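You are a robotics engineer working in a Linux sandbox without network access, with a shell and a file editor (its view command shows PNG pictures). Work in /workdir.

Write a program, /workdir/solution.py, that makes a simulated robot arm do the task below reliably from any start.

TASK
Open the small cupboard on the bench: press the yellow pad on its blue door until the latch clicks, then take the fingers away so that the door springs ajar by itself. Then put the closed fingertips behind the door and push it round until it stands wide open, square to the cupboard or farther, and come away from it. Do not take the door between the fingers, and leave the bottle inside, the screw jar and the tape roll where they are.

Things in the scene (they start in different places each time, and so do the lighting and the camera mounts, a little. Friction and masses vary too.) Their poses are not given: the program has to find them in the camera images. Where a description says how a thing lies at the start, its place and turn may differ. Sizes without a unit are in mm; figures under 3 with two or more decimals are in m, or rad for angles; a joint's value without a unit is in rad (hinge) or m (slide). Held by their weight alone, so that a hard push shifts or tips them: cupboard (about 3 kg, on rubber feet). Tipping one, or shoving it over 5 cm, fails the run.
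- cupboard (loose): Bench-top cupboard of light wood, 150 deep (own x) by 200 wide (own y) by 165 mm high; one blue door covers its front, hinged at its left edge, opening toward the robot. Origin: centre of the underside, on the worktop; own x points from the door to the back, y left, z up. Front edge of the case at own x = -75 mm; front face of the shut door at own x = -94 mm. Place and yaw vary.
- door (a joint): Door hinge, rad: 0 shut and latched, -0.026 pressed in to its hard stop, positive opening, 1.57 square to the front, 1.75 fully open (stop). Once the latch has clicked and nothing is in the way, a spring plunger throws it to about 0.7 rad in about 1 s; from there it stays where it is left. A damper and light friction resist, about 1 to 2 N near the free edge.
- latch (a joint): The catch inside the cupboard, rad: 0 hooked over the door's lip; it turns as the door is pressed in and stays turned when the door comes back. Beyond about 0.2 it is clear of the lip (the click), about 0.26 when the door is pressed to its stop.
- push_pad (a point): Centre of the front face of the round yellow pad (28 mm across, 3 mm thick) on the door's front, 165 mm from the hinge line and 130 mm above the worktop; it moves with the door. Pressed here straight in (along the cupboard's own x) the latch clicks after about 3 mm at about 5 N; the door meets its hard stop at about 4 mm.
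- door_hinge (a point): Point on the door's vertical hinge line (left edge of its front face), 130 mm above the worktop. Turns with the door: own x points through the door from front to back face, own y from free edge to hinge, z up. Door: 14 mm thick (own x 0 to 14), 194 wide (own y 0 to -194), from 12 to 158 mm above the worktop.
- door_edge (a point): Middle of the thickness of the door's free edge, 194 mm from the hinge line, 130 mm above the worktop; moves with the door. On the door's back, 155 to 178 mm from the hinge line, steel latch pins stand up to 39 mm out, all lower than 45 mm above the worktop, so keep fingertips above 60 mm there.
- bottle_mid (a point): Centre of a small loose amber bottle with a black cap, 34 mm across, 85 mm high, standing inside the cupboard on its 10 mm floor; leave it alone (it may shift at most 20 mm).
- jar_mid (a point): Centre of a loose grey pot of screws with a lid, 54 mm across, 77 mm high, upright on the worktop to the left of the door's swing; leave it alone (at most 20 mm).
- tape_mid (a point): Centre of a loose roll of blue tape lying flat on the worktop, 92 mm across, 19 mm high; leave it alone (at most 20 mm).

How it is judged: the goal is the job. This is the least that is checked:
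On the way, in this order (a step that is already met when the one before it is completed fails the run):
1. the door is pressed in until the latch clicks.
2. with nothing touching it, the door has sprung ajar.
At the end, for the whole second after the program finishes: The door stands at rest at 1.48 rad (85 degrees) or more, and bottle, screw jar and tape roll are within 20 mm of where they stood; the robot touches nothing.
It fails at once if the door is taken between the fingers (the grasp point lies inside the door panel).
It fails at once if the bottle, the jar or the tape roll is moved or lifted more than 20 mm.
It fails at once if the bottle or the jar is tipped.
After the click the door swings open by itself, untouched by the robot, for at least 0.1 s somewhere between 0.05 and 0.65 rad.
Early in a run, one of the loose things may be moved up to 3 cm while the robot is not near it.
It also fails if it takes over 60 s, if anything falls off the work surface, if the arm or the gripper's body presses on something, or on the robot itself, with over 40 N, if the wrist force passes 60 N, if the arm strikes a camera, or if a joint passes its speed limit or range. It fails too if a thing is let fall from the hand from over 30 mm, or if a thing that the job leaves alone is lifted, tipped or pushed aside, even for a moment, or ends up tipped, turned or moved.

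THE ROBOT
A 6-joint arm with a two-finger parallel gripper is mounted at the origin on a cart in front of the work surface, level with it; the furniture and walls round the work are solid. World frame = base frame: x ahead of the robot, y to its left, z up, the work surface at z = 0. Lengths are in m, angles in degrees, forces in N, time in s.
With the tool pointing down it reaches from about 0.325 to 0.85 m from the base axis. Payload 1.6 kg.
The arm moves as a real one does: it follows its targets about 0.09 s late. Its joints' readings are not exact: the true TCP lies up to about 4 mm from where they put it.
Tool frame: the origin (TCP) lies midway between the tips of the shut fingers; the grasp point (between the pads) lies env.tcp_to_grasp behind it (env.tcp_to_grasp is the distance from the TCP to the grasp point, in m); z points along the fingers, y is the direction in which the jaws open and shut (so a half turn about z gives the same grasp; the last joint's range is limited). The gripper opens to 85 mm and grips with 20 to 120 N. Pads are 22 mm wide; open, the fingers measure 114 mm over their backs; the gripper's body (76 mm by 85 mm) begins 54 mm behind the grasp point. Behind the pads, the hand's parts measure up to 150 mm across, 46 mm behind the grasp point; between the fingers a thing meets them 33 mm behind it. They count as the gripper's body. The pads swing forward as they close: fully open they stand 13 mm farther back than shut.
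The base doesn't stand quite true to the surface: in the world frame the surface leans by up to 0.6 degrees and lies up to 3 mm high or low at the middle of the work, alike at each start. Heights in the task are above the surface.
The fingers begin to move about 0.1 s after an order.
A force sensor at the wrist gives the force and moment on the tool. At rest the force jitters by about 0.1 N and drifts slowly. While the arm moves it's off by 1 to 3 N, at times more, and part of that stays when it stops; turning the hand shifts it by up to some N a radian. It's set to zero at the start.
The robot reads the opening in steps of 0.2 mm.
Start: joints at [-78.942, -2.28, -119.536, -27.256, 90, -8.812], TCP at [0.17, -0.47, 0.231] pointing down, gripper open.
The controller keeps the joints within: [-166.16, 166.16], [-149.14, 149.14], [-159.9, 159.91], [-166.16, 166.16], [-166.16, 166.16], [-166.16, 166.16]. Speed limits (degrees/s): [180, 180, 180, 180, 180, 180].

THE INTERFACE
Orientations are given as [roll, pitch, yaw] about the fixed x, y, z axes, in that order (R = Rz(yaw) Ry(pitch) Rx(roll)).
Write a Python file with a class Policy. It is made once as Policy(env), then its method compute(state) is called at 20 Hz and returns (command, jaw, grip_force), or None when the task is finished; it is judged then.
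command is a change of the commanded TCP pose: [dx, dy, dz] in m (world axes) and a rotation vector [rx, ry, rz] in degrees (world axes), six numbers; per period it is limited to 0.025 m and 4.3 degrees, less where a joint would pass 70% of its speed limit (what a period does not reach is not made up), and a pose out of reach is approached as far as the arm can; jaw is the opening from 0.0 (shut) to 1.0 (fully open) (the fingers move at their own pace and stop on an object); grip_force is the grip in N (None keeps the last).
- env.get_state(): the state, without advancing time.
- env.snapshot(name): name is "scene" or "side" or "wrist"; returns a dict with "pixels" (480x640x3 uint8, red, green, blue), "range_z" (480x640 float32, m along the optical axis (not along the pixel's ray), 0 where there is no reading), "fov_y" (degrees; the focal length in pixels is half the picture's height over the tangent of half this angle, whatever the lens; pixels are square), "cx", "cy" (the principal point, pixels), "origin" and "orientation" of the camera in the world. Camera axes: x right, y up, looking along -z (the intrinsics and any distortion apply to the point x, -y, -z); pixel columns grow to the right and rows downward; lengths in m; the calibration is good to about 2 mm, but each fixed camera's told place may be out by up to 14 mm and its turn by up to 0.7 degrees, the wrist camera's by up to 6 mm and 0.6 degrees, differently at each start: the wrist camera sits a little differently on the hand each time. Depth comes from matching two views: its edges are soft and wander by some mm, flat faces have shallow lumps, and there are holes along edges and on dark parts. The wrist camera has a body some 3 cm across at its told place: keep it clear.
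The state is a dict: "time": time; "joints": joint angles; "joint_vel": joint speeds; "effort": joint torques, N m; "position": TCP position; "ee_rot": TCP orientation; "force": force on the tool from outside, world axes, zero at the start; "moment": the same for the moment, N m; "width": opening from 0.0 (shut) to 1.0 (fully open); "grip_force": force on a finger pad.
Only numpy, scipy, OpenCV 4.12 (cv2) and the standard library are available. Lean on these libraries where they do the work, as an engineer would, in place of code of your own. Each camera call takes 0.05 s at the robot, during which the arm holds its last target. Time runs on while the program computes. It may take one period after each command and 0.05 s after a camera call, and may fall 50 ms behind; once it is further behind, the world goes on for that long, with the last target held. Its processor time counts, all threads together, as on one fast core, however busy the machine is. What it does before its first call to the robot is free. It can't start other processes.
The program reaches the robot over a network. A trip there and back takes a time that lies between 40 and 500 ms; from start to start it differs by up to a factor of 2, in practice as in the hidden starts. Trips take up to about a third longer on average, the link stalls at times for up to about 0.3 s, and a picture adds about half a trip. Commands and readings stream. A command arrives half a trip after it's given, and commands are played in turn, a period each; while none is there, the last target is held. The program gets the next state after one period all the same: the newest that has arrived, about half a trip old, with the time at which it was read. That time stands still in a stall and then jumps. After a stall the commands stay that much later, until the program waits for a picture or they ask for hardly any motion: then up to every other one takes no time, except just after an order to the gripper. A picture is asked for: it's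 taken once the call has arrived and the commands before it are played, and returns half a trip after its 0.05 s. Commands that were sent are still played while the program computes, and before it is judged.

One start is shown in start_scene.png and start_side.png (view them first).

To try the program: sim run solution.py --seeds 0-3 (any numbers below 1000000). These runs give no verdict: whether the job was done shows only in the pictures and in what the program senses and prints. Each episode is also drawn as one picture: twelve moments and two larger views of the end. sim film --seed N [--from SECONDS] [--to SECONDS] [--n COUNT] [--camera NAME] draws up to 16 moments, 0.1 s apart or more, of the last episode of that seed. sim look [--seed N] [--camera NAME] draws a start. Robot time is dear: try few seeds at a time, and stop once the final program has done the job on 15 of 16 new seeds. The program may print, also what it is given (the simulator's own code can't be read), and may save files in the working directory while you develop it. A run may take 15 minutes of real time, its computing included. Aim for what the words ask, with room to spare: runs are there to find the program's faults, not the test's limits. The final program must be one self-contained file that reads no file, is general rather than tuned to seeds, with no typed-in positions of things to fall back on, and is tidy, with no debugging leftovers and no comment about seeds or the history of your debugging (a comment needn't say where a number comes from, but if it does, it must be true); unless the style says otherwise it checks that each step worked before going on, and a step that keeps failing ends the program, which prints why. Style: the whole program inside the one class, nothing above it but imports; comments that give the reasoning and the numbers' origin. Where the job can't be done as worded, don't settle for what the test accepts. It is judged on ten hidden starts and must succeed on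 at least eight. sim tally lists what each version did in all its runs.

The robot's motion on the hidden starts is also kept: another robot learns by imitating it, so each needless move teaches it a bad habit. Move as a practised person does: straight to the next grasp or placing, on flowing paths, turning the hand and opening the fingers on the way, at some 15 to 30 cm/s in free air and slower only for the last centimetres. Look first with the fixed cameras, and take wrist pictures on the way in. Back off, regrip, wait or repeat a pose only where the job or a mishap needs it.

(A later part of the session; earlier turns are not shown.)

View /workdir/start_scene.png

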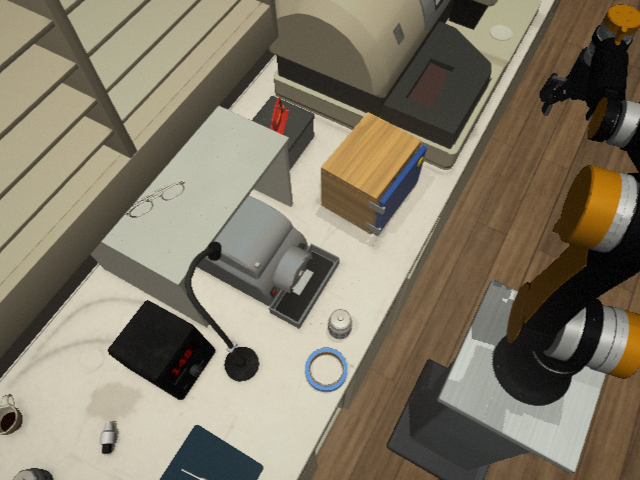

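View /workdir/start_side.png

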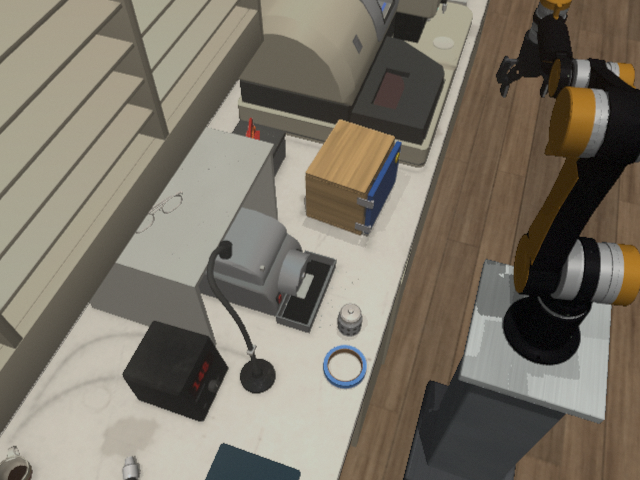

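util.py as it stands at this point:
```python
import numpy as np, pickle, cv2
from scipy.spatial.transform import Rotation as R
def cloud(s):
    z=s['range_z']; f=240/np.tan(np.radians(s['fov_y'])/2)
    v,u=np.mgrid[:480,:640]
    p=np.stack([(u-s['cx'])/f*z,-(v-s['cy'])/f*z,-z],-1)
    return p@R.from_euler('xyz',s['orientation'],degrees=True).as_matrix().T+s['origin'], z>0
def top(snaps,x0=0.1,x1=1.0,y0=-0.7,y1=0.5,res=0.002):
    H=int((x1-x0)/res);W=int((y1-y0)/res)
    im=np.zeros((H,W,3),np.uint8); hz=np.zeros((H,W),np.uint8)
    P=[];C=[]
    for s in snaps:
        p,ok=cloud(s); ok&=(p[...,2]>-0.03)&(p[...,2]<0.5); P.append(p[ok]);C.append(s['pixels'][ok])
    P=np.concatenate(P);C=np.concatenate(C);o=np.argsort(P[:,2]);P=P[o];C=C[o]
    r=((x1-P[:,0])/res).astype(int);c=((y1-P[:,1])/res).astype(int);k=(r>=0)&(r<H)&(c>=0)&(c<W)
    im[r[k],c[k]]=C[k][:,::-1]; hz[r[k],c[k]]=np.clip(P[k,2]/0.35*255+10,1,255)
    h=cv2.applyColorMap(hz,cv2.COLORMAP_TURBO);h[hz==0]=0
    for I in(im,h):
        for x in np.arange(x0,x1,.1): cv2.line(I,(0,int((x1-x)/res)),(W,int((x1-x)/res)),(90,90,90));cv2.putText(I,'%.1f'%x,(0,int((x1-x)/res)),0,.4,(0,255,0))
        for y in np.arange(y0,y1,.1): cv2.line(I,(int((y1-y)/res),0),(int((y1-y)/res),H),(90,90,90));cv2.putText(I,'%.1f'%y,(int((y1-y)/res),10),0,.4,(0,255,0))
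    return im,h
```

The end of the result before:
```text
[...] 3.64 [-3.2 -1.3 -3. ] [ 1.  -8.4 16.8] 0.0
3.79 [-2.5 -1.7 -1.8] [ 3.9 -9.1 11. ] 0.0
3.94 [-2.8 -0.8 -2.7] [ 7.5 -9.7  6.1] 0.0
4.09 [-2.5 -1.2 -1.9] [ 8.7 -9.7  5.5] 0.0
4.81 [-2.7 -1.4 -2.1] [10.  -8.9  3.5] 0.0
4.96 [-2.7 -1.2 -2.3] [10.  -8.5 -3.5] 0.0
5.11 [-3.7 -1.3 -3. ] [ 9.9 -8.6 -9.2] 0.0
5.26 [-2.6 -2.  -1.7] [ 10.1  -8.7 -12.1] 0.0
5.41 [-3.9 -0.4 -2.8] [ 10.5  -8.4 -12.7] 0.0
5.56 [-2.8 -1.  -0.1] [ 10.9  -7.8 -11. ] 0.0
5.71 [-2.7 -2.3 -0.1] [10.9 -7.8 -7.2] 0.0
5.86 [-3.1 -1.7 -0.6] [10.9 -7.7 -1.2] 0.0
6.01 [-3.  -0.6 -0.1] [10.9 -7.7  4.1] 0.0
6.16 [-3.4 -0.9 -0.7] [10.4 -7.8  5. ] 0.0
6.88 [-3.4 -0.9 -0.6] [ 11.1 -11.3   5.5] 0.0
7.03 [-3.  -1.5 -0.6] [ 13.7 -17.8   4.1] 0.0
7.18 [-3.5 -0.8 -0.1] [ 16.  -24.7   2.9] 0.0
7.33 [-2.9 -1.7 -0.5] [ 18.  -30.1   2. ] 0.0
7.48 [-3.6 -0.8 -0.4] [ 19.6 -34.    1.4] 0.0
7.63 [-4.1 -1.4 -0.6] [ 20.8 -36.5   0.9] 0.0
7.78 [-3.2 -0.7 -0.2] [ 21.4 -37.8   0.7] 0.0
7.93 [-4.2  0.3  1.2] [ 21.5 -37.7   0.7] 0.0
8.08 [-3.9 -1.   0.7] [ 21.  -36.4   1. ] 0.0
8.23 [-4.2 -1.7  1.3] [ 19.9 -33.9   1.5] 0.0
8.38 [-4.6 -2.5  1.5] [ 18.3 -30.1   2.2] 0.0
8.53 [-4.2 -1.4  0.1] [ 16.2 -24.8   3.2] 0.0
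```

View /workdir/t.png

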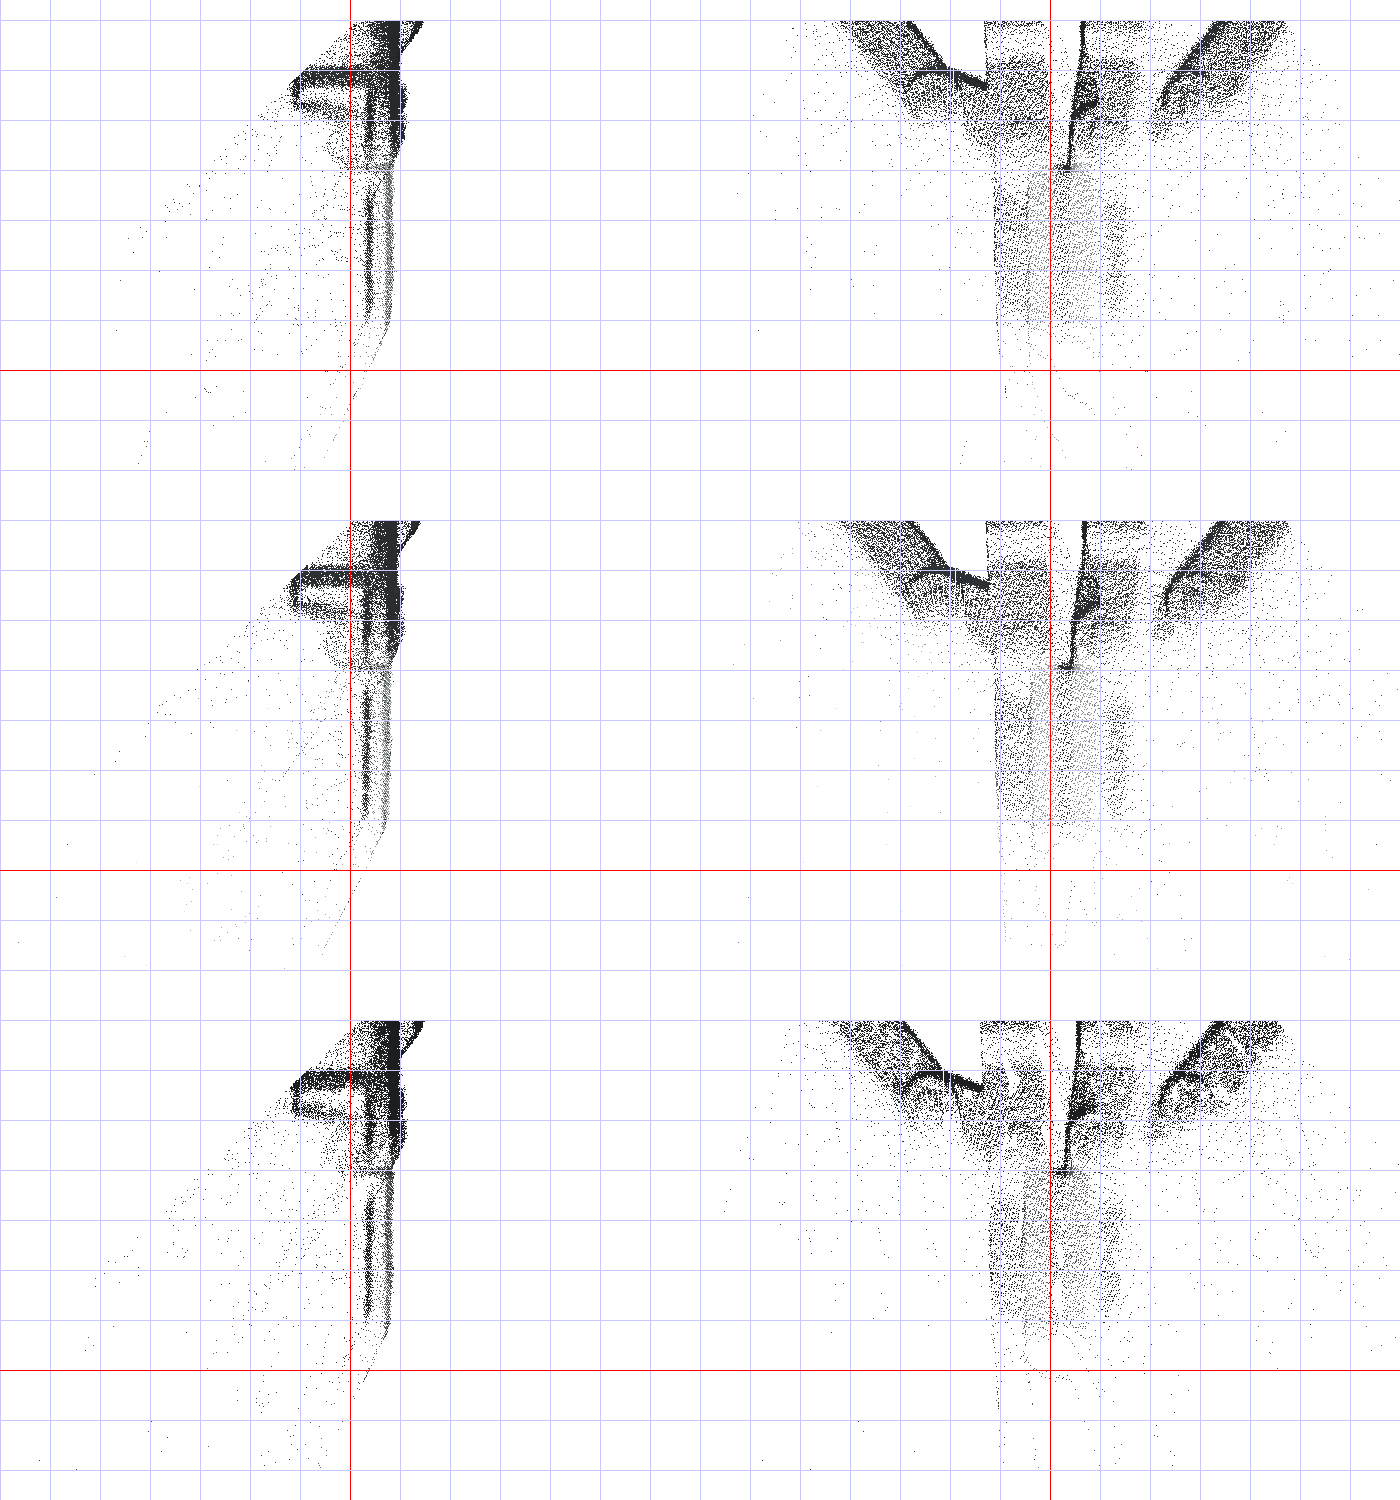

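```bash
cd /workdir; cat > solution.py <<'E'
import cv2
import numpy as np
from scipy.interpolate import BSpline
from scipy.spatial.transform import Rotation


class Policy:
    """Opens the push-latch cupboard with shut fingertips.

    The door is found in a fixed camera and measured again by the wrist camera on
    the way in. The pad is pressed by feel, the hand lifts away over the door as it
    springs out, drops in behind it and follows the hinge's arc. The job is one
    generator that yields a command per period.
    """

    DT = 0.05

    # The door, from the task's description (m).
    DOOR_WIDTH = 0.194
    DOOR_THICK = 0.014
    DOOR_TOP = 0.158
    CASE_FRONT = 0.019   # behind the shut door's front face
    PAD_RADIUS = 0.165   # from the hinge line
    PAD_BELOW_TOP = 0.028
    PAD_THICK = 0.003

    # The shut fingertips: half the pads' 22 mm width, and half the thickness over
    # both fingers' backs as the wrist camera's depth shows it.
    TIP_HALF_WIDTH = 0.011
    TIP_HALF_THICK = 0.013

    PRESS_TILT = 12.0
    PUSH_RADIUS = 0.145
    PUSH_DEPTH = 0.025
    HOVER = 0.03
    OPEN_ANGLE = 1.66

    class Failure(Exception):
        """A step that could not be done; the message says why."""

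    def __init__(self, env):
        self.env = env
        self.sync()
        self.camera_shift = np.zeros(3)
        self.job = self.run()
        self.log = []; self.pics = []  #DBG

    def compute(self, state):
        self.state = state
        self.log.append((state, self.pos.copy(), getattr(self, 'tag', '')))  #DBG
        try:
            return next(self.job), 0.0, 40.0
        except StopIteration:
            self.dump()  #DBG
            return None
        except self.Failure as why:
            print(f"Stopped: {why}")
            self.dump()  #DBG
            return None

    def dump(self):  #DBG
        import pickle, os  #DBG
        n = len(os.listdir('/workdir/data'))  #DBG
        f = '/workdir/data/r%d_%d.pkl' % (n, int(self.pics[0][1]['origin'][0] * 1e5))  #DBG
        pickle.dump((self.log, self.pics, getattr(self, 'yaw', 0)), open(f, 'wb'))  #DBG
        J = np.array([s[0]['joints'] for s in self.log])  #DBG
        print(f, 'jmin', J.min(0).round(), 'jmax', J.max(0).round())  #DBG

    def run(self):
        self.locate(self.env_picture("scene"))
        yield from self.move([self.at(self.PAD_RADIUS, -0.075, 0.045)], self.hand(self.PRESS_TILT), 0.28)
        pic = self.env_picture("wrist")
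        self.sync()
        self.calibrate(pic)
        self.locate(pic)
        rot = self.hand(self.PRESS_TILT)
        touch = self.at(self.PAD_RADIUS, -self.PAD_THICK, -self.PAD_BELOW_TOP) - rot.apply([self.TIP_HALF_WIDTH, 0, 0])
        n = np.array([np.cos(self.yaw), np.sin(self.yaw), 0])
        print('touch', touch @ n)
        self.tag = 'approach'
        yield from self.move([touch - 0.035 * n, touch - 0.007 * n], rot, 0.18, v_end=0.006)
        self.tag = 'press'
        f = []
        while (self.pos - touch) @ n < 0.012:
            f.append(-self.state['force'] @ n)
            if len(f) > 10 and f[-1] - np.mean(f[6:10]) > 8: break
            yield self.step(self.pos + 0.004 * self.DT * n, rot)
        self.tag = 'retreat'
        hover = self.at(self.PUSH_RADIUS, 0.045, self.HOVER, 0.7)
        yield from self.move([self.pos - 0.04 * n + [0, 0, 0.04], hover], rot, 0.3, accel=1.5)
        for _ in range(16): yield np.zeros(6)
        ang = self.door_angle()
        self.tag = 'push'
        back = self.DOOR_THICK + self.TIP_HALF_THICK
        arc = [self.at(self.PUSH_RADIUS, back, -self.PUSH_DEPTH, a) for a in np.linspace(ang - 0.12, self.OPEN_ANGLE, 9)]
        yield from self.move([arc[0] + [0, 0, 0.03]] + arc, self.hand(-12, 12), 0.15)
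        self.tag = 'leave'
        yield from self.move([self.at(self.PUSH_RADIUS, back + 0.02, -self.PUSH_DEPTH + 0.01, self.OPEN_ANGLE), self.at(self.PUSH_RADIUS, back + 0.03, 0.05, self.OPEN_ANGLE)], self.rot, 0.2)
        self.door_angle()
        self.env_picture("scene")

    def env_picture(self, name):
        pic = self.env.snapshot(name)
        self.pics.append((name, pic, self.env.get_state()))  #DBG
        return pic

    def locate(self, pic):
        self.hinge, self.yaw = self.find_door(pic)
        print('door', self.hinge.round(4), np.degrees(self.yaw).round(2))

    def door_angle(self):
        pic = self.env_picture("wrist")
        self.sync()
        h, yaw = self.find_door(pic, self.hinge)
        print('angle', self.yaw - yaw, 'hinge off', (h - self.hinge) @ [np.cos(yaw), np.sin(yaw), 0])
        return self.yaw - yaw

    # ---------------------------------------------------------------- geometry

    def at(self, radius, behind, above, angle=0.0):
        """A point fixed to the door when that stands at `angle`: so far from the
        hinge line, behind the front face and above the top edge."""
        return self.hinge + Rotation.from_euler("z", self.yaw - angle).apply([behind, -radius, above])

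    def hand(self, tilt, lean=0.0):
        """The hand pointing down with the jaws along the cupboard's front, its tips
        swung `tilt` degrees toward the cupboard and `lean` degrees to the left."""
        return Rotation.from_euler("xyz", [180 + lean, -tilt, np.degrees(self.yaw)], degrees=True)

    # ------------------------------------------------------------------ vision

    @staticmethod
    def rays(pic, mask):
        """World rays of the masked pixels, scaled so that origin + depth * ray is the point seen."""
        rows, cols = np.nonzero(mask)
        focal = mask.shape[0] / 2 / np.tan(np.radians(pic["fov_y"]) / 2)
        rays = np.column_stack([(cols - pic["cx"]) / focal, (pic["cy"] - rows) / focal, -np.ones(len(rows))])
        return rays @ Rotation.from_euler("xyz", pic["orientation"], degrees=True).as_matrix().T

    def calibrate(self, pic):
        """Measures the wrist camera's misplacement on the sides of the shut pads."""
        depth = pic["range_z"]
        near = (depth > 0.1) & (depth < 0.18)
        points = pic["origin"] + self.rays(pic, near) * depth[near, None]
        x, y, z = ((points - self.pos) @ self.rot.as_matrix()).T
        tips = (z > -0.032) & (z < -0.014) & (abs(y) < 0.025) & (x > -0.004) & (x < 0.022)
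        if tips.sum() < 200:
            return
        middle = np.percentile(y[tips], [2, 98]).mean()
        side = np.median(x[tips & (abs(y - middle) < 0.005)])
        self.camera_shift = np.array([self.TIP_HALF_WIDTH - side, -middle, 0.0])
        print('shift', self.camera_shift.round(4), tips.sum())  #DBG

    def find_door(self, pic, hinge=None):
        """The top of the hinge line and the heading of the door's own x, or None."""
        origin = pic["origin"] + self.rot.apply(self.camera_shift)
        depth = pic["range_z"]
        hsv = cv2.cvtColor(pic["pixels"], cv2.COLOR_RGB2HSV)
        blue = cv2.inRange(hsv, (100, 110, 25), (125, 255, 255))
        count, labels, stats, _ = cv2.connectedComponentsWithStats(blue)
        for label in 1 + np.argsort(-stats[1:, cv2.CC_STAT_AREA])[:6]:
            blob = labels == label
            core = (cv2.erode(blob.astype(np.uint8), np.ones((3, 3))) > 0) & (depth > 0)
            if core.sum() < 100:
                continue
            points = origin + self.rays(pic, core) * depth[core, None]
            top = np.percentile(points[:, 2], 92)
            if abs(top - self.DOOR_TOP) > 0.035:
                continue
            upper = points[points[:, 2] > top - 0.02, :2]
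            fit = cv2.fitLine(upper.astype(np.float32), cv2.DIST_HUBER, 0, 1e-4, 1e-4).ravel()
            along, centre = fit[:2].astype(float), fit[2:].astype(float)
            if along @ ([0, 1] if hinge is None else hinge[:2] - centre) < 0:
                along = -along
            rays = self.rays(pic, blob)
            flat = (origin + rays * ((top - origin[2]) / rays[:, 2:]))[:, :2]
            across = np.array([along[1], -along[0]])
            far = 1.0 if (centre - origin[:2]) @ across > 0 else -1.0
            s = flat @ along
            low, high = np.percentile(upper @ along, [3, 97])
            if high - low < 0.06:
                continue
            slices = np.digitize(s, np.linspace(low, high, 21))
            reach = far * (flat @ across)
            edge = np.array([flat[np.argmax(np.where(slices == i, reach, -np.inf))]
                             for i in range(1, 21) if (slices == i).any()])
            fit = cv2.fitLine((edge * 1000).astype(np.float32), cv2.DIST_L1, 0, 1e-3, 1e-4).ravel()
            along = fit[:2].astype(float) * np.sign(fit[:2] @ along)
            across = np.array([along[1], -along[0]])
            face = fit[2:] @ across / 1000 - (self.DOOR_THICK if far > 0 else 0.0)
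            on_top = abs(flat @ across - face - self.DOOR_THICK / 2) < 0.005
            free_edge = (flat[on_top] @ along).min()
            xy = face * across + (free_edge + self.DOOR_WIDTH) * along
            return np.append(xy, top), np.arctan2(across[1], across[0])
        return None

    # ------------------------------------------------------------------ motion

    def sync(self):
        """Takes the resting arm's pose as the commanded one."""
        self.state = self.env.get_state()
        self.pos = np.array(self.state["position"])
        self.rot = Rotation.from_euler("xyz", self.state["ee_rot"], degrees=True)

    def step(self, pos, rot):
        command = np.r_[pos - self.pos, (rot * self.rot.inv()).as_rotvec(degrees=True)]
        self.pos, self.rot = pos, rot
        return command

    def move(self, points, rot, speed, v_end=0.0, accel=0.6):
        control = np.vstack([self.pos, *points])
        degree = min(2, len(control) - 1)
        knots = np.r_[[0] * degree, np.linspace(0, 1, len(control) - degree + 1), [1] * degree]
        path = BSpline(knots, control, degree)(np.linspace(0, 1, 200))
        s = np.r_[0, np.cumsum(np.linalg.norm(np.diff(path, axis=0), axis=1))]
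        v = np.minimum(speed, np.sqrt(np.minimum(2 * accel * s, v_end**2 + 2 * accel * (s[-1] - s))))
        t = np.r_[0, np.cumsum(2 * np.diff(s) / (v[1:] + v[:-1]))]
        start, turn = self.rot, (rot * self.rot.inv()).as_rotvec()
        for now in np.linspace(0, t[-1], int(np.ceil(t[-1] / self.DT)) + 1)[1:]:
            pos = np.array([np.interp(now, t, axis) for axis in path.T])
            yield self.step(pos, Rotation.from_rotvec(turn * np.interp(now, t, s) / s[-1]) * start)
E
cat > off.py <<'E'
from util import *
import time
from solution import Policy
class Env:
    def __init__(s,st): s.st=st
    def get_state(s): return s.st
for i in range(4):
    d=pickle.load(open('data/g%d.pkl'%i,'rb')); P=Policy(Env(d['state']))
    for n in('scene','side'): t=time.time();P.locate(d[n]);print('   ',time.time()-t)
l,p=pickle.load(open('data/ex.pkl','rb'))
for a,b,st in p[:3]:
    P=Policy(Env(st));t=time.time();P.calibrate(a);P.locate(a);print('   ',time.time()-t)
E
python3 off.py
```

```text
door [ 0.4304 -0.0783  0.143 ] -10.6
    0.008106231689453125
door [ 0.4528 -0.08    0.1444] -10.65
    0.004759550094604492
door [ 0.4784 -0.0702  0.1481] 11.28
    0.005831003189086914
door [ 0.4665 -0.0804  0.1516] 10.8
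    0.005166292190551758
door [ 0.5035 -0.1492  0.1577] 2.04
    0.0032279491424560547
door [ 0.5007 -0.1597  0.1621] 1.55
    0.0034813880920410156
door [ 0.4591 -0.0873  0.1597] -12.82
    0.0039594173431396484
door [ 0.4673 -0.0899  0.1338] -12.52
    0.0039293766021728516
shift [ 0.0031 -0.002   0.    ] 2471
door [ 0.4689 -0.0874  0.1582] -12.67
    0.015247583389282227
shift [ 0.0037 -0.0024  0.    ] 2469
door [ 0.469  -0.0875  0.1588] -12.69
    0.014815568923950195
shift [ 0.0032 -0.0012  0.    ] 2299
door [ 0.4706 -0.089   0.1593] -12.5
    0.009423255920410156
```

```bash
cd /workdir; cat >> off.py <<'E'
for a,b,st in p[:3]:
    P=Policy(Env(st));P.locate(b)
E
python3 off.py | tail -3; sim run solution.py --seeds 1-2
```

```text
door [ 0.4588 -0.087   0.1601] -12.76
door [ 0.4591 -0.0873  0.1597] -12.82
door [ 0.459  -0.0872  0.1599] -12.86
seed 1: ran (12.23 s)
  peaks (forces smoothed over 0.04 s; joint_speed as a share of its limit): {'wrist_N': 15.12, 'joint_speed': 0.32}
  printed:
    door [ 0.4784 -0.0702  0.1481] 11.28
    shift [0.0043 0.003  0.    ] 2323
    door [ 0.4708 -0.072   0.1584] 10.84
    touch 0.4351527522497001
    angle 0.6637014483307353 hinge off 0.004332739196128243
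    angle 1.6899741513293427 hinge off 0.006707829491613545
    /workdir/data/r5_26888.pkl jmin [ -79.  -15. -137.  -63.   90.  -53.] jmax [ -32.   17. -120.   -5.  100.   -9.]
seed 2: ran (11.92 s, 0.07 s of it while the program computed)
  peaks (forces smoothed over 0.04 s; joint_speed as a share of its limit): {'wrist_N': 14.16, 'joint_speed': 0.43}
  printed:
    door [ 0.4304 -0.0783  0.143 ] -10.6
    shift [ 0.0056 -0.0028  0.    ] 2200
    door [ 0.436  -0.0929  0.1558] -11.08
    touch 0.431978971842824
    angle 0.6817749282412287 hinge off 0.0035870930258731187
    angle 1.6818131691923366 hinge off 0.005097496962666005
    /workdir/data/r6_24206.pkl jmin [ -79.  -29. -149.  -71.   90.  -39.] jmax [ -35.    9. -120.   -1.   98.   -9.]
seed 1 drawn, picture: /workdir/pics/film_7_1.png
seed 2 drawn, picture: /workdir/pics/film_7_2.png
2 run
```

```bash
cd /workdir; cat > lg.py <<'E'
from util import *
import sys
np.set_printoptions(precision=1,suppress=True,linewidth=160,floatmode='fixed')
l,p,yaw=pickle.load(open(sys.argv[1],'rb'))
Z=R.from_euler('z',yaw).as_matrix()
tags=sys.argv[2].split(',');k=int(sys.argv[3]) if len(sys.argv)>3 else 1
for s,c,t in l[::k]:
    if t in tags: print(t[:4],'%.2f'%s['time'],c@Z*1000,s['position']@Z*1000,s['force']@Z)
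E
python3 lg.py data/r5_*.pkl approach,press,retreat;python3 lg.py data/r5_*.pkl push,leave 2; echo; python3 lg.py data/r6_*.pkl press,retreat
```

View /workdir/pics/film_7_2.png

```text
appr 2.15 [ 383.8 -324.4  193.0] [ 383.7 -324.5  193.7] [0.8 3.1 0.2]
appr 2.19 [ 384.3 -324.4  191.1] [ 383.8 -324.6  193.7] [0.9 3.1 0.3]
appr 2.25 [ 385.2 -324.4  187.8] [ 383.9 -324.7  193.6] [1.0 3.1 0.3]
appr 2.30 [ 386.4 -324.4  183.3] [ 384.1 -325.0  193.4] [1.0 3.2 0.7]
appr 2.35 [ 388.2 -324.4  177.5] [ 384.8 -325.6  192.6] [0.8 3.3 1.1]
appr 2.40 [ 390.6 -324.4  170.4] [ 385.9 -326.1  190.6] [1.0 2.4 2.2]
appr 2.45 [ 393.6 -324.4  162.5] [ 387.0 -326.1  186.4] [0.4 2.3 1.3]
appr 2.50 [ 397.1 -324.3  154.7] [ 388.7 -326.0  181.1] [1.4 3.6 1.1]
appr 2.55 [ 401.2 -324.3  147.3] [ 390.9 -325.9  174.6] [0.7 3.5 0.2]
appr 2.60 [ 406.2 -324.3  140.3] [ 393.5 -325.9  167.1] [0.3 4.0 1.3]
appr 2.65 [ 411.5 -324.3  134.8] [ 396.6 -326.0  159.2] [1.2 3.4 1.3]
appr 2.70 [ 416.7 -324.3  131.1] [ 400.0 -326.3  151.5] [1.0 1.7 1.9]
appr 2.75 [ 421.3 -324.3  129.2] [ 403.7 -325.7  143.3] [0.4 3.0 1.3]
appr 2.80 [ 424.9 -324.3  128.4] [ 408.3 -325.2  136.6] [0.4 2.8 0.9]
appr 2.85 [ 427.2 -324.3  128.2] [ 413.3 -325.0  132.1] [ 1.4  2.8 -0.3]
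appr 2.90 [ 428.2 -324.3  128.1] [ 418.0 -325.0  129.3] [ 0.7  3.5 -0.1]
pres 2.95 [ 428.4 -324.3  128.1] [ 422.1 -325.1  128.0] [0.2 2.8 0.2]
pres 3.00 [ 428.6 -324.3  128.1] [ 425.4 -324.9  127.8] [0.6 2.7 0.2]
pres 3.05 [ 428.8 -324.3  128.1] [ 427.7 -324.3  127.9] [ 1.0  2.3 -0.0]
pres 3.10 [ 429.0 -324.3  128.1] [ 428.5 -324.2  128.0] [0.8 3.0 0.4]
pres 3.15 [ 429.2 -324.3  128.1] [ 428.9 -324.3  128.1] [1.0 3.2 0.6]
pres 3.20 [ 429.4 -324.3  128.1] [ 429.1 -324.4  128.1] [1.1 3.1 0.3]
pres 3.25 [ 429.6 -324.3  128.1] [ 429.3 -324.5  128.2] [1.1 3.2 0.2]
pres 3.30 [ 429.8 -324.3  128.1] [ 429.4 -324.5  128.2] [0.8 3.1 0.4]
pres 3.35 [ 430.0 -324.3  128.1] [ 429.6 -324.6  128.2] [0.6 2.9 0.4]
pres 3.40 [ 430.2 -324.3  128.1] [ 429.8 -324.7  128.2] [0.8 3.0 0.6]
pres 3.45 [ 430.4 -324.3  128.1] [ 430.0 -324.7  128.2] [0.8 3.3 0.6]
pres 3.50 [ 430.6 -324.3  128.1] [ 430.1 -324.7  128.2] [0.8 3.2 0.4]
pres 3.55 [ 430.8 -324.3  128.1] [ 430.3 -324.8  128.2] [1.0 3.3 0.3]
pres 3.60 [ 431.0 -324.3  128.1] [ 430.6 -324.8  128.2] [1.0 3.2 0.1]
pres 3.65 [ 431.2 -324.3  128.1] [ 430.8 -324.8  128.2] [1.0 3.1 0.1]
pres 3.70 [ 431.4 -324.3  128.1] [ 431.0 -324.8  128.2] [0.9 3.0 0.2]
pres 3.75 [ 431.6 -324.3  128.1] [ 431.2 -324.9  128.3] [1.3 3.2 0.3]
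pres 3.80 [ 431.8 -324.3  128.1] [ 431.4 -324.9  128.3] [1.1 3.2 0.3]
pres 3.85 [ 432.0 -324.3  128.1] [ 431.6 -324.8  128.2] [1.0 3.3 0.1]
pres 3.90 [ 432.2 -324.3  128.1] [ 431.7 -324.8  128.2] [0.7 3.3 0.3]
pres 3.95 [ 432.4 -324.3  128.1] [ 431.9 -324.8  128.1] [0.7 3.1 0.0]
pres 4.00 [ 432.6 -324.3  128.1] [ 432.1 -324.8  128.1] [0.8 3.3 0.3]
pres 4.05 [ 432.8 -324.3  128.1] [ 432.3 -324.8  128.1] [0.8 3.4 0.4]
pres 4.10 [ 433.0 -324.3  128.1] [ 432.5 -324.8  128.1] [0.7 3.3 0.2]
pres 4.15 [ 433.2 -324.3  128.1] [ 432.7 -324.7  128.1] [0.9 3.1 0.4]
pres 4.20 [ 433.4 -324.3  128.1] [ 432.9 -324.7  128.1] [0.8 3.1 0.4]
pres 4.25 [ 433.6 -324.3  128.1] [ 433.1 -324.7  128.1] [0.8 2.9 0.2]
pres 4.30 [ 433.8 -324.3  128.1] [ 433.3 -324.7  128.0] [0.9 3.2 0.4]
pres 4.35 [ 434.0 -324.3  128.1] [ 433.5 -324.7  128.0] [0.8 3.2 0.5]
pres 4.40 [ 434.2 -324.3  128.1] [ 433.7 -324.7  128.0] [0.7 3.2 0.6]
pres 4.45 [ 434.4 -324.3  128.1] [ 433.9 -324.7  128.0] [0.6 3.1 0.4]
pres 4.50 [ 434.6 -324.3  128.1] [ 434.1 -324.7  128.0] [0.8 3.2 0.6]
pres 4.54 [ 434.8 -324.3  128.1] [ 434.2 -324.7  128.0] [0.8 3.0 0.4]
pres 4.60 [ 435.0 -324.3  128.1] [ 434.5 -324.7  128.0] [1.0 3.0 0.4]
pres 4.65 [ 435.2 -324.3  128.1] [ 434.7 -324.7  128.0] [0.9 2.8 0.5]
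pres 4.70 [ 435.4 -324.3  128.1] [ 434.9 -324.7  128.0] [0.8 2.9 0.2]
pres 4.75 [ 435.6 -324.3  128.1] [ 435.0 -324.7  128.0] [0.9 3.2 0.5]
pres 4.80 [ 435.8 -324.3  128.1] [ 435.2 -324.7  128.0] [0.9 3.2 0.6]
pres 4.85 [ 436.0 -324.3  128.1] [ 435.4 -324.7  128.0] [1.0 3.1 0.5]
pres 4.90 [ 436.2 -324.3  128.1] [ 435.6 -324.7  128.0] [0.8 3.1 0.6]
pres 4.95 [ 436.4 -324.3  128.1] [ 435.8 -324.7  128.0] [0.6 2.9 0.5]
pres 5.00 [ 436.6 -324.3  128.1] [ 436.0 -324.7  128.0] [0.6 2.9 0.6]
pres 5.05 [ 436.8 -324.3  128.1] [ 436.2 -324.7  128.0] [-0.0  3.3  0.8]
pres 5.10 [ 437.0 -324.3  128.1] [ 436.3 -324.8  127.9] [-0.5  4.2  1.2]
pres 5.15 [ 437.2 -324.3  128.1] [ 436.4 -324.9  127.9] [-0.5  4.2  1.7]
pres 5.20 [ 437.4 -324.3  128.1] [ 436.6 -324.8  127.9] [-0.6  4.2  1.5]
pres 5.25 [ 437.6 -324.3  128.1] [ 436.8 -324.8  127.9] [-0.6  4.2  0.9]
pres 5.29 [ 437.8 -324.3  128.1] [ 437.0 -324.8  127.9] [-0.7  4.0  1.2]
pres 5.35 [ 438.0 -324.3  128.1] [ 437.2 -324.8  127.9] [-0.7  4.0  1.3]
pres 5.40 [ 438.2 -324.3  128.1] [ 437.5 -324.8  127.9] [-0.7  3.9  1.1]
pres 5.45 [ 438.4 -324.3  128.1] [ 437.7 -324.8  127.9] [-0.6  4.0  1.1]
pres 5.50 [ 438.6 -324.3  128.1] [ 437.8 -324.9  127.9] [-0.7  4.0  1.2]
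pres 5.55 [ 438.8 -324.3  128.1] [ 438.0 -324.9  127.9] [-1.0  4.2  1.4]
pres 5.60 [ 439.0 -324.3  128.1] [ 438.2 -324.9  127.9] [-1.7  4.9  1.6]
pres 5.65 [ 439.2 -324.3  128.1] [ 438.3 -324.9  127.9] [-2.3  5.2  1.9]
pres 5.70 [ 439.4 -324.3  128.1] [ 438.4 -325.0  127.9] [-3.1  5.7  2.4]
pres 5.75 [ 439.6 -324.3  128.1] [ 438.6 -325.0  127.8] [-3.6  6.5  2.9]
pres 5.79 [ 439.8 -324.3  128.1] [ 438.7 -325.0  127.8] [-4.0  6.4  3.0]
pres 5.85 [ 440.0 -324.3  128.1] [ 438.9 -325.0  127.8] [-4.2  6.4  3.2]
pres 5.90 [ 440.2 -324.3  128.1] [ 439.1 -325.0  127.8] [-4.3  6.4  3.1]
pres 5.94 [ 440.4 -324.3  128.1] [ 439.3 -325.0  127.8] [-4.3  6.4  3.1]
pres 6.00 [ 440.6 -324.3  128.1] [ 439.5 -325.0  127.8] [-4.6  6.1  3.2]
pres 6.05 [ 440.8 -324.3  128.1] [ 439.7 -325.0  127.8] [-4.2  6.1  3.2]
pres 6.10 [ 441.0 -324.3  128.1] [ 439.9 -325.0  127.8] [-4.2  6.3  3.2]
pres 6.15 [ 441.2 -324.3  128.1] [ 440.1 -325.0  127.8] [-4.2  6.3  3.0]
pres 6.20 [ 441.4 -324.3  128.1] [ 440.3 -325.0  127.8] [-4.3  6.4  3.1]
pres 6.25 [ 441.6 -324.3  128.1] [ 440.5 -325.0  127.8] [-4.2  6.4  3.1]
pres 6.30 [ 441.8 -324.3  128.1] [ 440.7 -325.0  127.8] [-4.2  6.2  2.8]
pres 6.35 [ 442.0 -324.3  128.1] [ 440.9 -325.0  127.8] [-4.4  6.2  2.7]
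pres 6.40 [ 442.2 -324.3  128.1] [ 441.1 -325.0  127.8] [-4.3  6.4  3.0]
pres 6.45 [ 442.4 -324.3  128.1] [ 441.2 -325.0  127.8] [-5.5  6.7  3.6]
pres 6.50 [ 442.6 -324.3  128.1] [ 441.3 -325.0  127.7] [-6.9  7.2  4.6]
pres 6.55 [ 442.8 -324.3  128.1] [ 441.4 -325.1  127.7] [-8.3  8.1  5.7]
retr 6.60 [ 441.5 -324.3  129.4] [ 441.5 -325.1  127.7] [-9.6  8.7  6.4]
retr 6.65 [ 437.7 -324.2  133.2] [ 441.5 -325.1  127.6] [-11.0   9.2   7.4]
retr 6.70 [ 431.5 -323.7  139.6] [ 441.5 -325.1  127.6] [-11.4   8.6   8.8]
retr 6.75 [ 422.9 -322.4  148.6] [ 441.1 -324.9  128.1] [-1.4  5.2 -1.1]
retr 6.80 [ 413.2 -319.5  159.1] [ 439.0 -324.8  131.0] [ 0.8  3.5 -2.5]
retr 6.85 [ 404.1 -314.9  169.6] [ 434.5 -324.1  136.4] [ 1.9  3.5 -1.8]
retr 6.90 [ 397.1 -309.2  178.2] [ 427.6 -322.7  144.3] [ 1.8  2.6 -1.2]
retr 6.95 [ 392.8 -304.0  184.1] [ 418.7 -320.9  154.2] [-0.8  3.7  0.5]
retr 7.00 [ 390.6 -300.4  187.4] [ 409.5 -318.1  164.9] [-0.5  2.0  0.6]
retr 7.05 [ 389.9 -299.1  188.4] [ 402.2 -313.3  174.6] [1.0 3.0 0.9]
retr 7.10 [ 389.9 -299.1  188.4] [ 397.0 -308.3  181.9] [-0.5  4.2  2.1]
retr 7.15 [ 389.9 -299.1  188.4] [ 394.1 -304.0  186.5] [-0.2  5.0  1.6]
retr 7.20 [ 389.9 -299.1  188.4] [ 393.2 -300.8  188.8] [0.9 4.4 1.1]
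retr 7.25 [ 389.9 -299.1  188.4] [ 391.8 -300.3  188.9] [0.1 2.5 0.3]
retr 7.30 [ 389.9 -299.1  188.4] [ 391.3 -299.7  188.6] [0.7 2.7 0.2]
retr 7.35 [ 389.9 -299.1  188.4] [ 391.1 -299.4  188.2] [0.5 2.9 0.5]
retr 7.40 [ 389.9 -299.1  188.4] [ 390.9 -299.3  188.1] [0.8 2.8 0.5]
retr 7.45 [ 389.9 -299.1  188.4] [ 390.7 -299.4  188.1] [0.9 3.0 0.7]
retr 7.50 [ 389.9 -299.1  188.4] [ 390.6 -299.4  188.1] [0.8 3.0 0.7]
retr 7.54 [ 389.9 -299.1  188.4] [ 390.5 -299.5  188.1] [0.6 3.0 0.6]
retr 7.60 [ 389.9 -299.1  188.4] [ 390.4 -299.5  188.2] [0.8 3.1 0.5]
retr 7.65 [ 389.9 -299.1  188.4] [ 390.3 -299.6  188.2] [0.8 2.9 0.5]
retr 7.70 [ 389.9 -299.1  188.4] [ 390.2 -299.6  188.2] [0.9 2.9 0.5]
retr 7.75 [ 389.9 -299.1  188.4] [ 390.2 -299.6  188.2] [0.8 2.8 0.7]
retr 7.80 [ 389.9 -299.1  188.4] [ 390.1 -299.6  188.3] [0.8 3.0 0.8]
retr 7.85 [ 389.9 -299.1  188.4] [ 390.1 -299.6  188.3] [0.9 3.1 0.6]
push 8.15 [ 390.9 -299.4  185.4] [ 390.1 -299.6  188.3] [1.0 3.0 0.6]
push 8.25 [ 393.0 -298.7  176.9] [ 390.1 -299.6  187.9] [0.3 3.1 1.2]
push 8.34 [ 395.7 -297.7  163.2] [ 390.2 -299.1  183.3] [0.2 2.6 0.7]
push 8.45 [ 397.0 -297.3  148.4] [ 392.4 -298.7  172.4] [1.7 2.9 0.6]
push 8.55 [ 392.6 -295.3  134.9] [ 394.7 -297.7  158.2] [0.8 3.8 0.3]
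push 8.65 [ 379.5 -289.0  133.4] [ 395.3 -296.2  143.6] [ 1.9  3.8 -0.1]
push 8.75 [ 366.7 -281.3  133.4] [ 388.2 -293.9  134.7] [ 2.4  2.4 -0.7]
push 8.85 [ 354.8 -272.4  133.4] [ 376.5 -287.2  133.3] [ 2.7  1.1 -0.1]
push 8.95 [ 343.9 -262.3  133.4] [ 364.7 -278.7  133.4] [ 2.0  2.6 -1.1]
push 9.05 [ 334.0 -251.2  133.4] [ 353.3 -269.1  133.5] [ 3.6  1.9 -0.8]
push 9.15 [ 325.3 -239.1  133.4] [ 342.5 -259.3  133.7] [2.7 2.3 0.7]
push 9.25 [ 317.9 -226.3  133.4] [ 332.8 -248.0  133.7] [3.5 2.1 0.5]
push 9.35 [ 311.8 -212.7  133.4] [ 324.5 -235.8  133.7] [ 1.9  1.2 -0.1]
push 9.45 [ 307.2 -198.6  133.4] [ 317.3 -222.9  133.8] [ 2.1  3.0 -0.6]
push 9.55 [ 304.2 -184.9  133.4] [ 311.3 -209.7  133.8] [3.0 2.2 0.3]
push 9.65 [ 302.6 -176.2  133.4] [ 306.6 -196.1  133.8] [ 2.8  0.8 -0.2]
push 9.75 [ 302.1 -173.2  133.4] [ 303.8 -182.9  133.1] [2.1 1.9 1.1]
leav 9.85 [ 301.9 -175.8  135.0] [ 302.3 -175.0  132.5] [2.0 2.4 0.0]
leav 9.95 [ 301.3 -182.1  141.2] [ 301.8 -173.2  132.8] [ 1.5  2.8 -1.0]
leav 10.05 [ 300.6 -189.4  154.2] [ 301.6 -176.5  135.9] [ 2.9  3.1 -0.2]
leav 10.15 [ 300.1 -195.8  172.7] [ 301.1 -183.3  144.3] [1.7 2.3 0.2]
leav 10.25 [ 299.7 -199.9  190.0] [ 300.5 -190.6  159.0] [2.3 2.5 0.3]
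leav 10.35 [ 299.5 -202.0  201.8] [ 299.5 -197.8  177.6] [2.5 1.7 0.4]
leav 10.45 [ 299.4 -203.0  207.7] [ 299.4 -201.5  193.5] [1.6 2.4 1.6]

pres 2.83 [ 425.2 -172.3  125.5] [ 418.6 -172.1  123.8] [-1.1  0.4 -1.1]
pres 2.88 [ 425.4 -172.3  125.5] [ 421.5 -172.3  123.7] [-0.3  0.9 -0.2]
pres 2.92 [ 425.6 -172.3  125.5] [ 423.2 -172.4  124.0] [-0.3  1.2 -0.1]
pres 2.98 [ 425.8 -172.3  125.5] [ 424.1 -172.4  124.2] [-0.1  0.6  0.2]
pres 3.02 [ 426.0 -172.3  125.5] [ 424.6 -172.3  124.4] [-0.2  0.6  0.0]
pres 3.08 [ 426.2 -172.3  125.5] [ 424.9 -172.3  124.5] [-0.4  0.7  0.0]
pres 3.12 [ 426.4 -172.3  125.5] [ 425.3 -172.2  124.6] [-0.3  0.7  0.1]
pres 3.17 [ 426.6 -172.3  125.5] [ 425.6 -172.2  124.7] [-0.2  0.6  0.2]
pres 3.23 [ 426.8 -172.3  125.5] [ 425.9 -172.2  124.7] [-0.2  0.5  0.1]
pres 3.27 [ 427.0 -172.3  125.5] [ 426.1 -172.2  124.8] [-0.3  0.7 -0.0]
pres 3.33 [ 427.2 -172.3  125.5] [ 426.4 -172.2  124.8] [-0.1  0.5  0.3]
pres 3.38 [ 427.4 -172.3  125.5] [ 426.6 -172.2  124.8] [-0.3  0.7  0.4]
pres 3.42 [ 427.6 -172.3  125.5] [ 426.8 -172.2  124.8] [-0.2  0.7  0.2]
pres 3.48 [ 427.8 -172.3  125.5] [ 427.1 -172.2  124.8] [-0.4  0.7  0.2]
pres 3.52 [ 428.0 -172.3  125.5] [ 427.3 -172.2  124.9] [-0.1  0.7  0.2]
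pres 3.58 [ 428.2 -172.3  125.5] [ 427.5 -172.2  124.9] [-0.1  0.8  0.3]
pres 3.62 [ 428.4 -172.3  125.5] [ 427.7 -172.2  124.9] [-0.1  0.4  0.2]
pres 3.67 [ 428.6 -172.3  125.5] [ 427.9 -172.2  124.9] [-0.3  0.4  0.4]
pres 3.73 [ 428.8 -172.3  125.5] [ 428.1 -172.2  124.9] [-0.4  0.6  0.4]
pres 3.77 [ 429.0 -172.3  125.5] [ 428.3 -172.3  124.9] [-0.5  0.9  0.3]
pres 3.83 [ 429.2 -172.3  125.5] [ 428.6 -172.3  124.9] [-0.4  0.8  0.4]
pres 3.88 [ 429.4 -172.3  125.5] [ 428.8 -172.3  125.0] [-0.4  0.9  0.5]
pres 3.92 [ 429.6 -172.3  125.5] [ 429.0 -172.3  125.0] [-0.3  1.0  0.5]
pres 3.98 [ 429.8 -172.3  125.5] [ 429.1 -172.3  124.9] [-0.3  0.9  0.3]
pres 4.03 [ 430.0 -172.3  125.5] [ 429.3 -172.3  124.9] [-0.2  0.7  0.1]
pres 4.08 [ 430.2 -172.3  125.5] [ 429.5 -172.2  124.9] [0.0 0.7 0.1]
pres 4.12 [ 430.4 -172.3  125.5] [ 429.7 -172.2  124.8] [-0.4  0.6  0.3]
pres 4.17 [ 430.6 -172.3  125.5] [ 429.9 -172.2  124.8] [-0.6  0.7  0.3]
pres 4.22 [ 430.8 -172.3  125.5] [ 430.1 -172.2  124.8] [-0.3  0.8  0.3]
pres 4.28 [ 431.0 -172.3  125.5] [ 430.3 -172.2  124.8] [-0.2  0.8  0.4]
pres 4.33 [ 431.2 -172.3  125.5] [ 430.5 -172.2  124.8] [-0.1  0.7  0.2]
pres 4.38 [ 431.4 -172.3  125.5] [ 430.6 -172.2  124.8] [-0.4  0.8  0.3]
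pres 4.42 [ 431.6 -172.3  125.5] [ 430.8 -172.2  124.8] [-0.4  0.8  0.3]
pres 4.47 [ 431.8 -172.3  125.5] [ 431.0 -172.2  124.8] [-0.4  1.0  0.5]
pres 4.53 [ 432.0 -172.3  125.5] [ 431.2 -172.2  124.8] [-0.4  0.9  0.4]
pres 4.58 [ 432.2 -172.3  125.5] [ 431.4 -172.2  124.8] [-0.2  1.1  0.5]
pres 4.62 [ 432.4 -172.3  125.5] [ 431.6 -172.2  124.8] [-0.2  0.8  0.4]
pres 4.67 [ 432.6 -172.3  125.5] [ 431.8 -172.2  124.8] [-0.2  0.8  0.5]
pres 4.72 [ 432.8 -172.3  125.5] [ 432.0 -172.2  124.8] [-0.1  0.8  0.4]
pres 4.78 [ 433.0 -172.3  125.5] [ 432.2 -172.2  124.8] [0.1 0.9 0.1]
pres 4.83 [ 433.2 -172.3  125.5] [ 432.4 -172.2  124.8] [-0.1  1.0  0.1]
pres 4.88 [ 433.4 -172.3  125.5] [ 432.6 -172.2  124.7] [0.0 0.7 0.3]
pres 4.92 [ 433.6 -172.3  125.5] [ 432.8 -172.2  124.8] [-0.3  0.7  0.1]
pres 4.97 [ 433.8 -172.3  125.5] [ 433.0 -172.2  124.7] [-1.2  0.8  0.4]
pres 5.03 [ 434.0 -172.3  125.5] [ 433.1 -172.2  124.7] [-1.7  1.0  0.9]
pres 5.08 [ 434.2 -172.3  125.5] [ 433.3 -172.2  124.7] [-1.7  1.1  0.8]
pres 5.12 [ 434.4 -172.3  125.5] [ 433.5 -172.2  124.7] [-1.6  0.8  0.8]
pres 5.17 [ 434.6 -172.3  125.5] [ 433.7 -172.2  124.7] [-1.8  0.9  0.7]
pres 5.22 [ 434.8 -172.3  125.5] [ 434.0 -172.2  124.7] [-1.7  0.9  0.6]
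pres 5.28 [ 435.0 -172.3  125.5] [ 434.2 -172.2  124.7] [-1.7  0.8  0.8]
pres 5.33 [ 435.2 -172.3  125.5] [ 434.4 -172.2  124.7] [-1.7  1.0  0.7]
pres 5.38 [ 435.4 -172.3  125.5] [ 434.6 -172.2  124.7] [-2.0  1.1  0.7]
pres 5.42 [ 435.6 -172.3  125.5] [ 434.8 -172.2  124.7] [-2.4  1.1  1.0]
pres 5.47 [ 435.8 -172.3  125.5] [ 434.9 -172.2  124.7] [-2.9  0.9  1.2]
pres 5.53 [ 436.0 -172.3  125.5] [ 435.1 -172.2  124.7] [-4.0  1.1  1.7]
pres 5.58 [ 436.2 -172.3  125.5] [ 435.2 -172.3  124.6] [-4.8  1.4  2.3]
pres 5.62 [ 436.4 -172.3  125.5] [ 435.4 -172.3  124.6] [-5.2  1.3  2.5]
pres 5.67 [ 436.6 -172.3  125.5] [ 435.6 -172.3  124.6] [-5.2  1.3  2.5]
pres 5.72 [ 436.8 -172.3  125.5] [ 435.8 -172.3  124.6] [-5.2  1.2  2.7]
pres 5.78 [ 437.0 -172.3  125.5] [ 436.0 -172.3  124.6] [-5.3  1.1  2.6]
pres 5.83 [ 437.2 -172.3  125.5] [ 436.2 -172.2  124.6] [-5.3  1.2  2.5]
pres 5.88 [ 437.4 -172.3  125.5] [ 436.4 -172.3  124.6] [-5.2  1.0  2.5]
pres 5.92 [ 437.6 -172.3  125.5] [ 436.6 -172.3  124.6] [-5.5  1.0  2.6]
pres 5.97 [ 437.8 -172.3  125.5] [ 436.8 -172.2  124.6] [-5.5  1.4  2.4]
pres 6.03 [ 438.0 -172.3  125.5] [ 437.0 -172.2  124.6] [-5.4  1.4  2.5]
pres 6.08 [ 438.2 -172.3  125.5] [ 437.2 -172.2  124.6] [-5.5  1.2  2.5]
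pres 6.12 [ 438.4 -172.3  125.5] [ 437.5 -172.2  124.6] [-5.2  1.3  2.3]
pres 6.17 [ 438.6 -172.3  125.5] [ 437.7 -172.2  124.6] [-5.2  1.4  2.2]
pres 6.22 [ 438.8 -172.3  125.5] [ 437.9 -172.2  124.6] [-5.3  1.2  2.0]
pres 6.28 [ 439.0 -172.3  125.5] [ 438.0 -172.2  124.6] [-7.1  1.4  3.2]
pres 6.33 [ 439.2 -172.3  125.5] [ 438.1 -172.3  124.5] [-8.9  2.0  4.5]
retr 6.38 [ 437.9 -172.3  126.7] [ 438.2 -172.3  124.5] [-10.8   2.6   5.7]
retr 6.42 [ 434.2 -172.2  130.5] [ 438.3 -172.3  124.5] [-12.7   2.9   7.1]
retr 6.47 [ 427.9 -171.8  136.9] [ 438.2 -172.3  124.4] [-11.3   2.1   7.6]
retr 6.53 [ 419.4 -170.4  145.9] [ 437.4 -172.1  125.3] [-0.1  0.1 -3.0]
retr 6.58 [ 409.7 -167.6  156.4] [ 434.9 -172.0  128.9] [ 0.9  0.5 -2.3]
retr 6.62 [ 400.7 -163.0  166.9] [ 429.6 -171.5  134.7] [-0.0 -0.9 -1.5]
retr 6.67 [ 393.8 -157.3  175.6] [ 422.1 -170.3  143.0] [-0.3 -0.4 -2.1]
retr 6.72 [ 389.6 -152.1  181.4] [ 413.5 -167.8  153.2] [ 0.9  1.9 -1.0]
retr 6.78 [ 387.4 -148.5  184.7] [ 405.1 -163.9  163.8] [-0.1  1.7 -0.0]
retr 6.83 [ 386.7 -147.2  185.8] [ 398.3 -158.9  173.1] [0.8 1.3 1.7]
retr 6.88 [ 386.7 -147.2  185.8] [ 393.8 -153.4  180.0] [0.4 2.4 3.1]
retr 6.92 [ 386.7 -147.2  185.8] [ 390.8 -149.8  184.2] [-0.3  1.5  2.5]
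retr 6.97 [ 386.7 -147.2  185.8] [ 389.4 -147.8  186.0] [-0.7  0.9  0.7]
retr 7.03 [ 386.7 -147.2  185.8] [ 388.6 -147.0  186.1] [-0.3  1.2  0.3]
retr 7.08 [ 386.7 -147.2  185.8] [ 388.0 -146.6  185.6] [-0.2  0.8 -0.0]
retr 7.12 [ 386.7 -147.2  185.8] [ 387.7 -146.4  185.3] [0.0 0.8 0.2]
retr 7.17 [ 386.7 -147.2  185.8] [ 387.5 -146.3  185.1] [-0.1  0.9  0.1]
retr 7.22 [ 386.7 -147.2  185.8] [ 387.4 -146.4  185.0] [-0.4  0.8  0.2]
retr 7.28 [ 386.7 -147.2  185.8] [ 387.2 -146.4  185.0] [-0.3  0.5  0.6]
retr 7.33 [ 386.7 -147.2  185.8] [ 387.1 -146.6  185.0] [-0.5  0.7  0.2]
retr 7.38 [ 386.7 -147.2  185.8] [ 387.0 -146.7  185.0] [-0.5  0.9  0.3]
retr 7.42 [ 386.7 -147.2  185.8] [ 386.9 -146.8  185.0] [-0.4  0.6  0.1]
retr 7.47 [ 386.7 -147.2  185.8] [ 386.9 -146.9  185.0] [-0.4  0.7  0.2]
retr 7.53 [ 386.7 -147.2  185.8] [ 386.8 -146.9  185.0] [-0.2  0.9  0.3]
retr 7.58 [ 386.7 -147.2  185.8] [ 386.8 -147.0  185.0] [-0.3  0.8  0.2]
retr 7.62 [ 386.7 -147.2  185.8] [ 386.7 -147.0  185.0] [-0.4  0.8  0.2]
```

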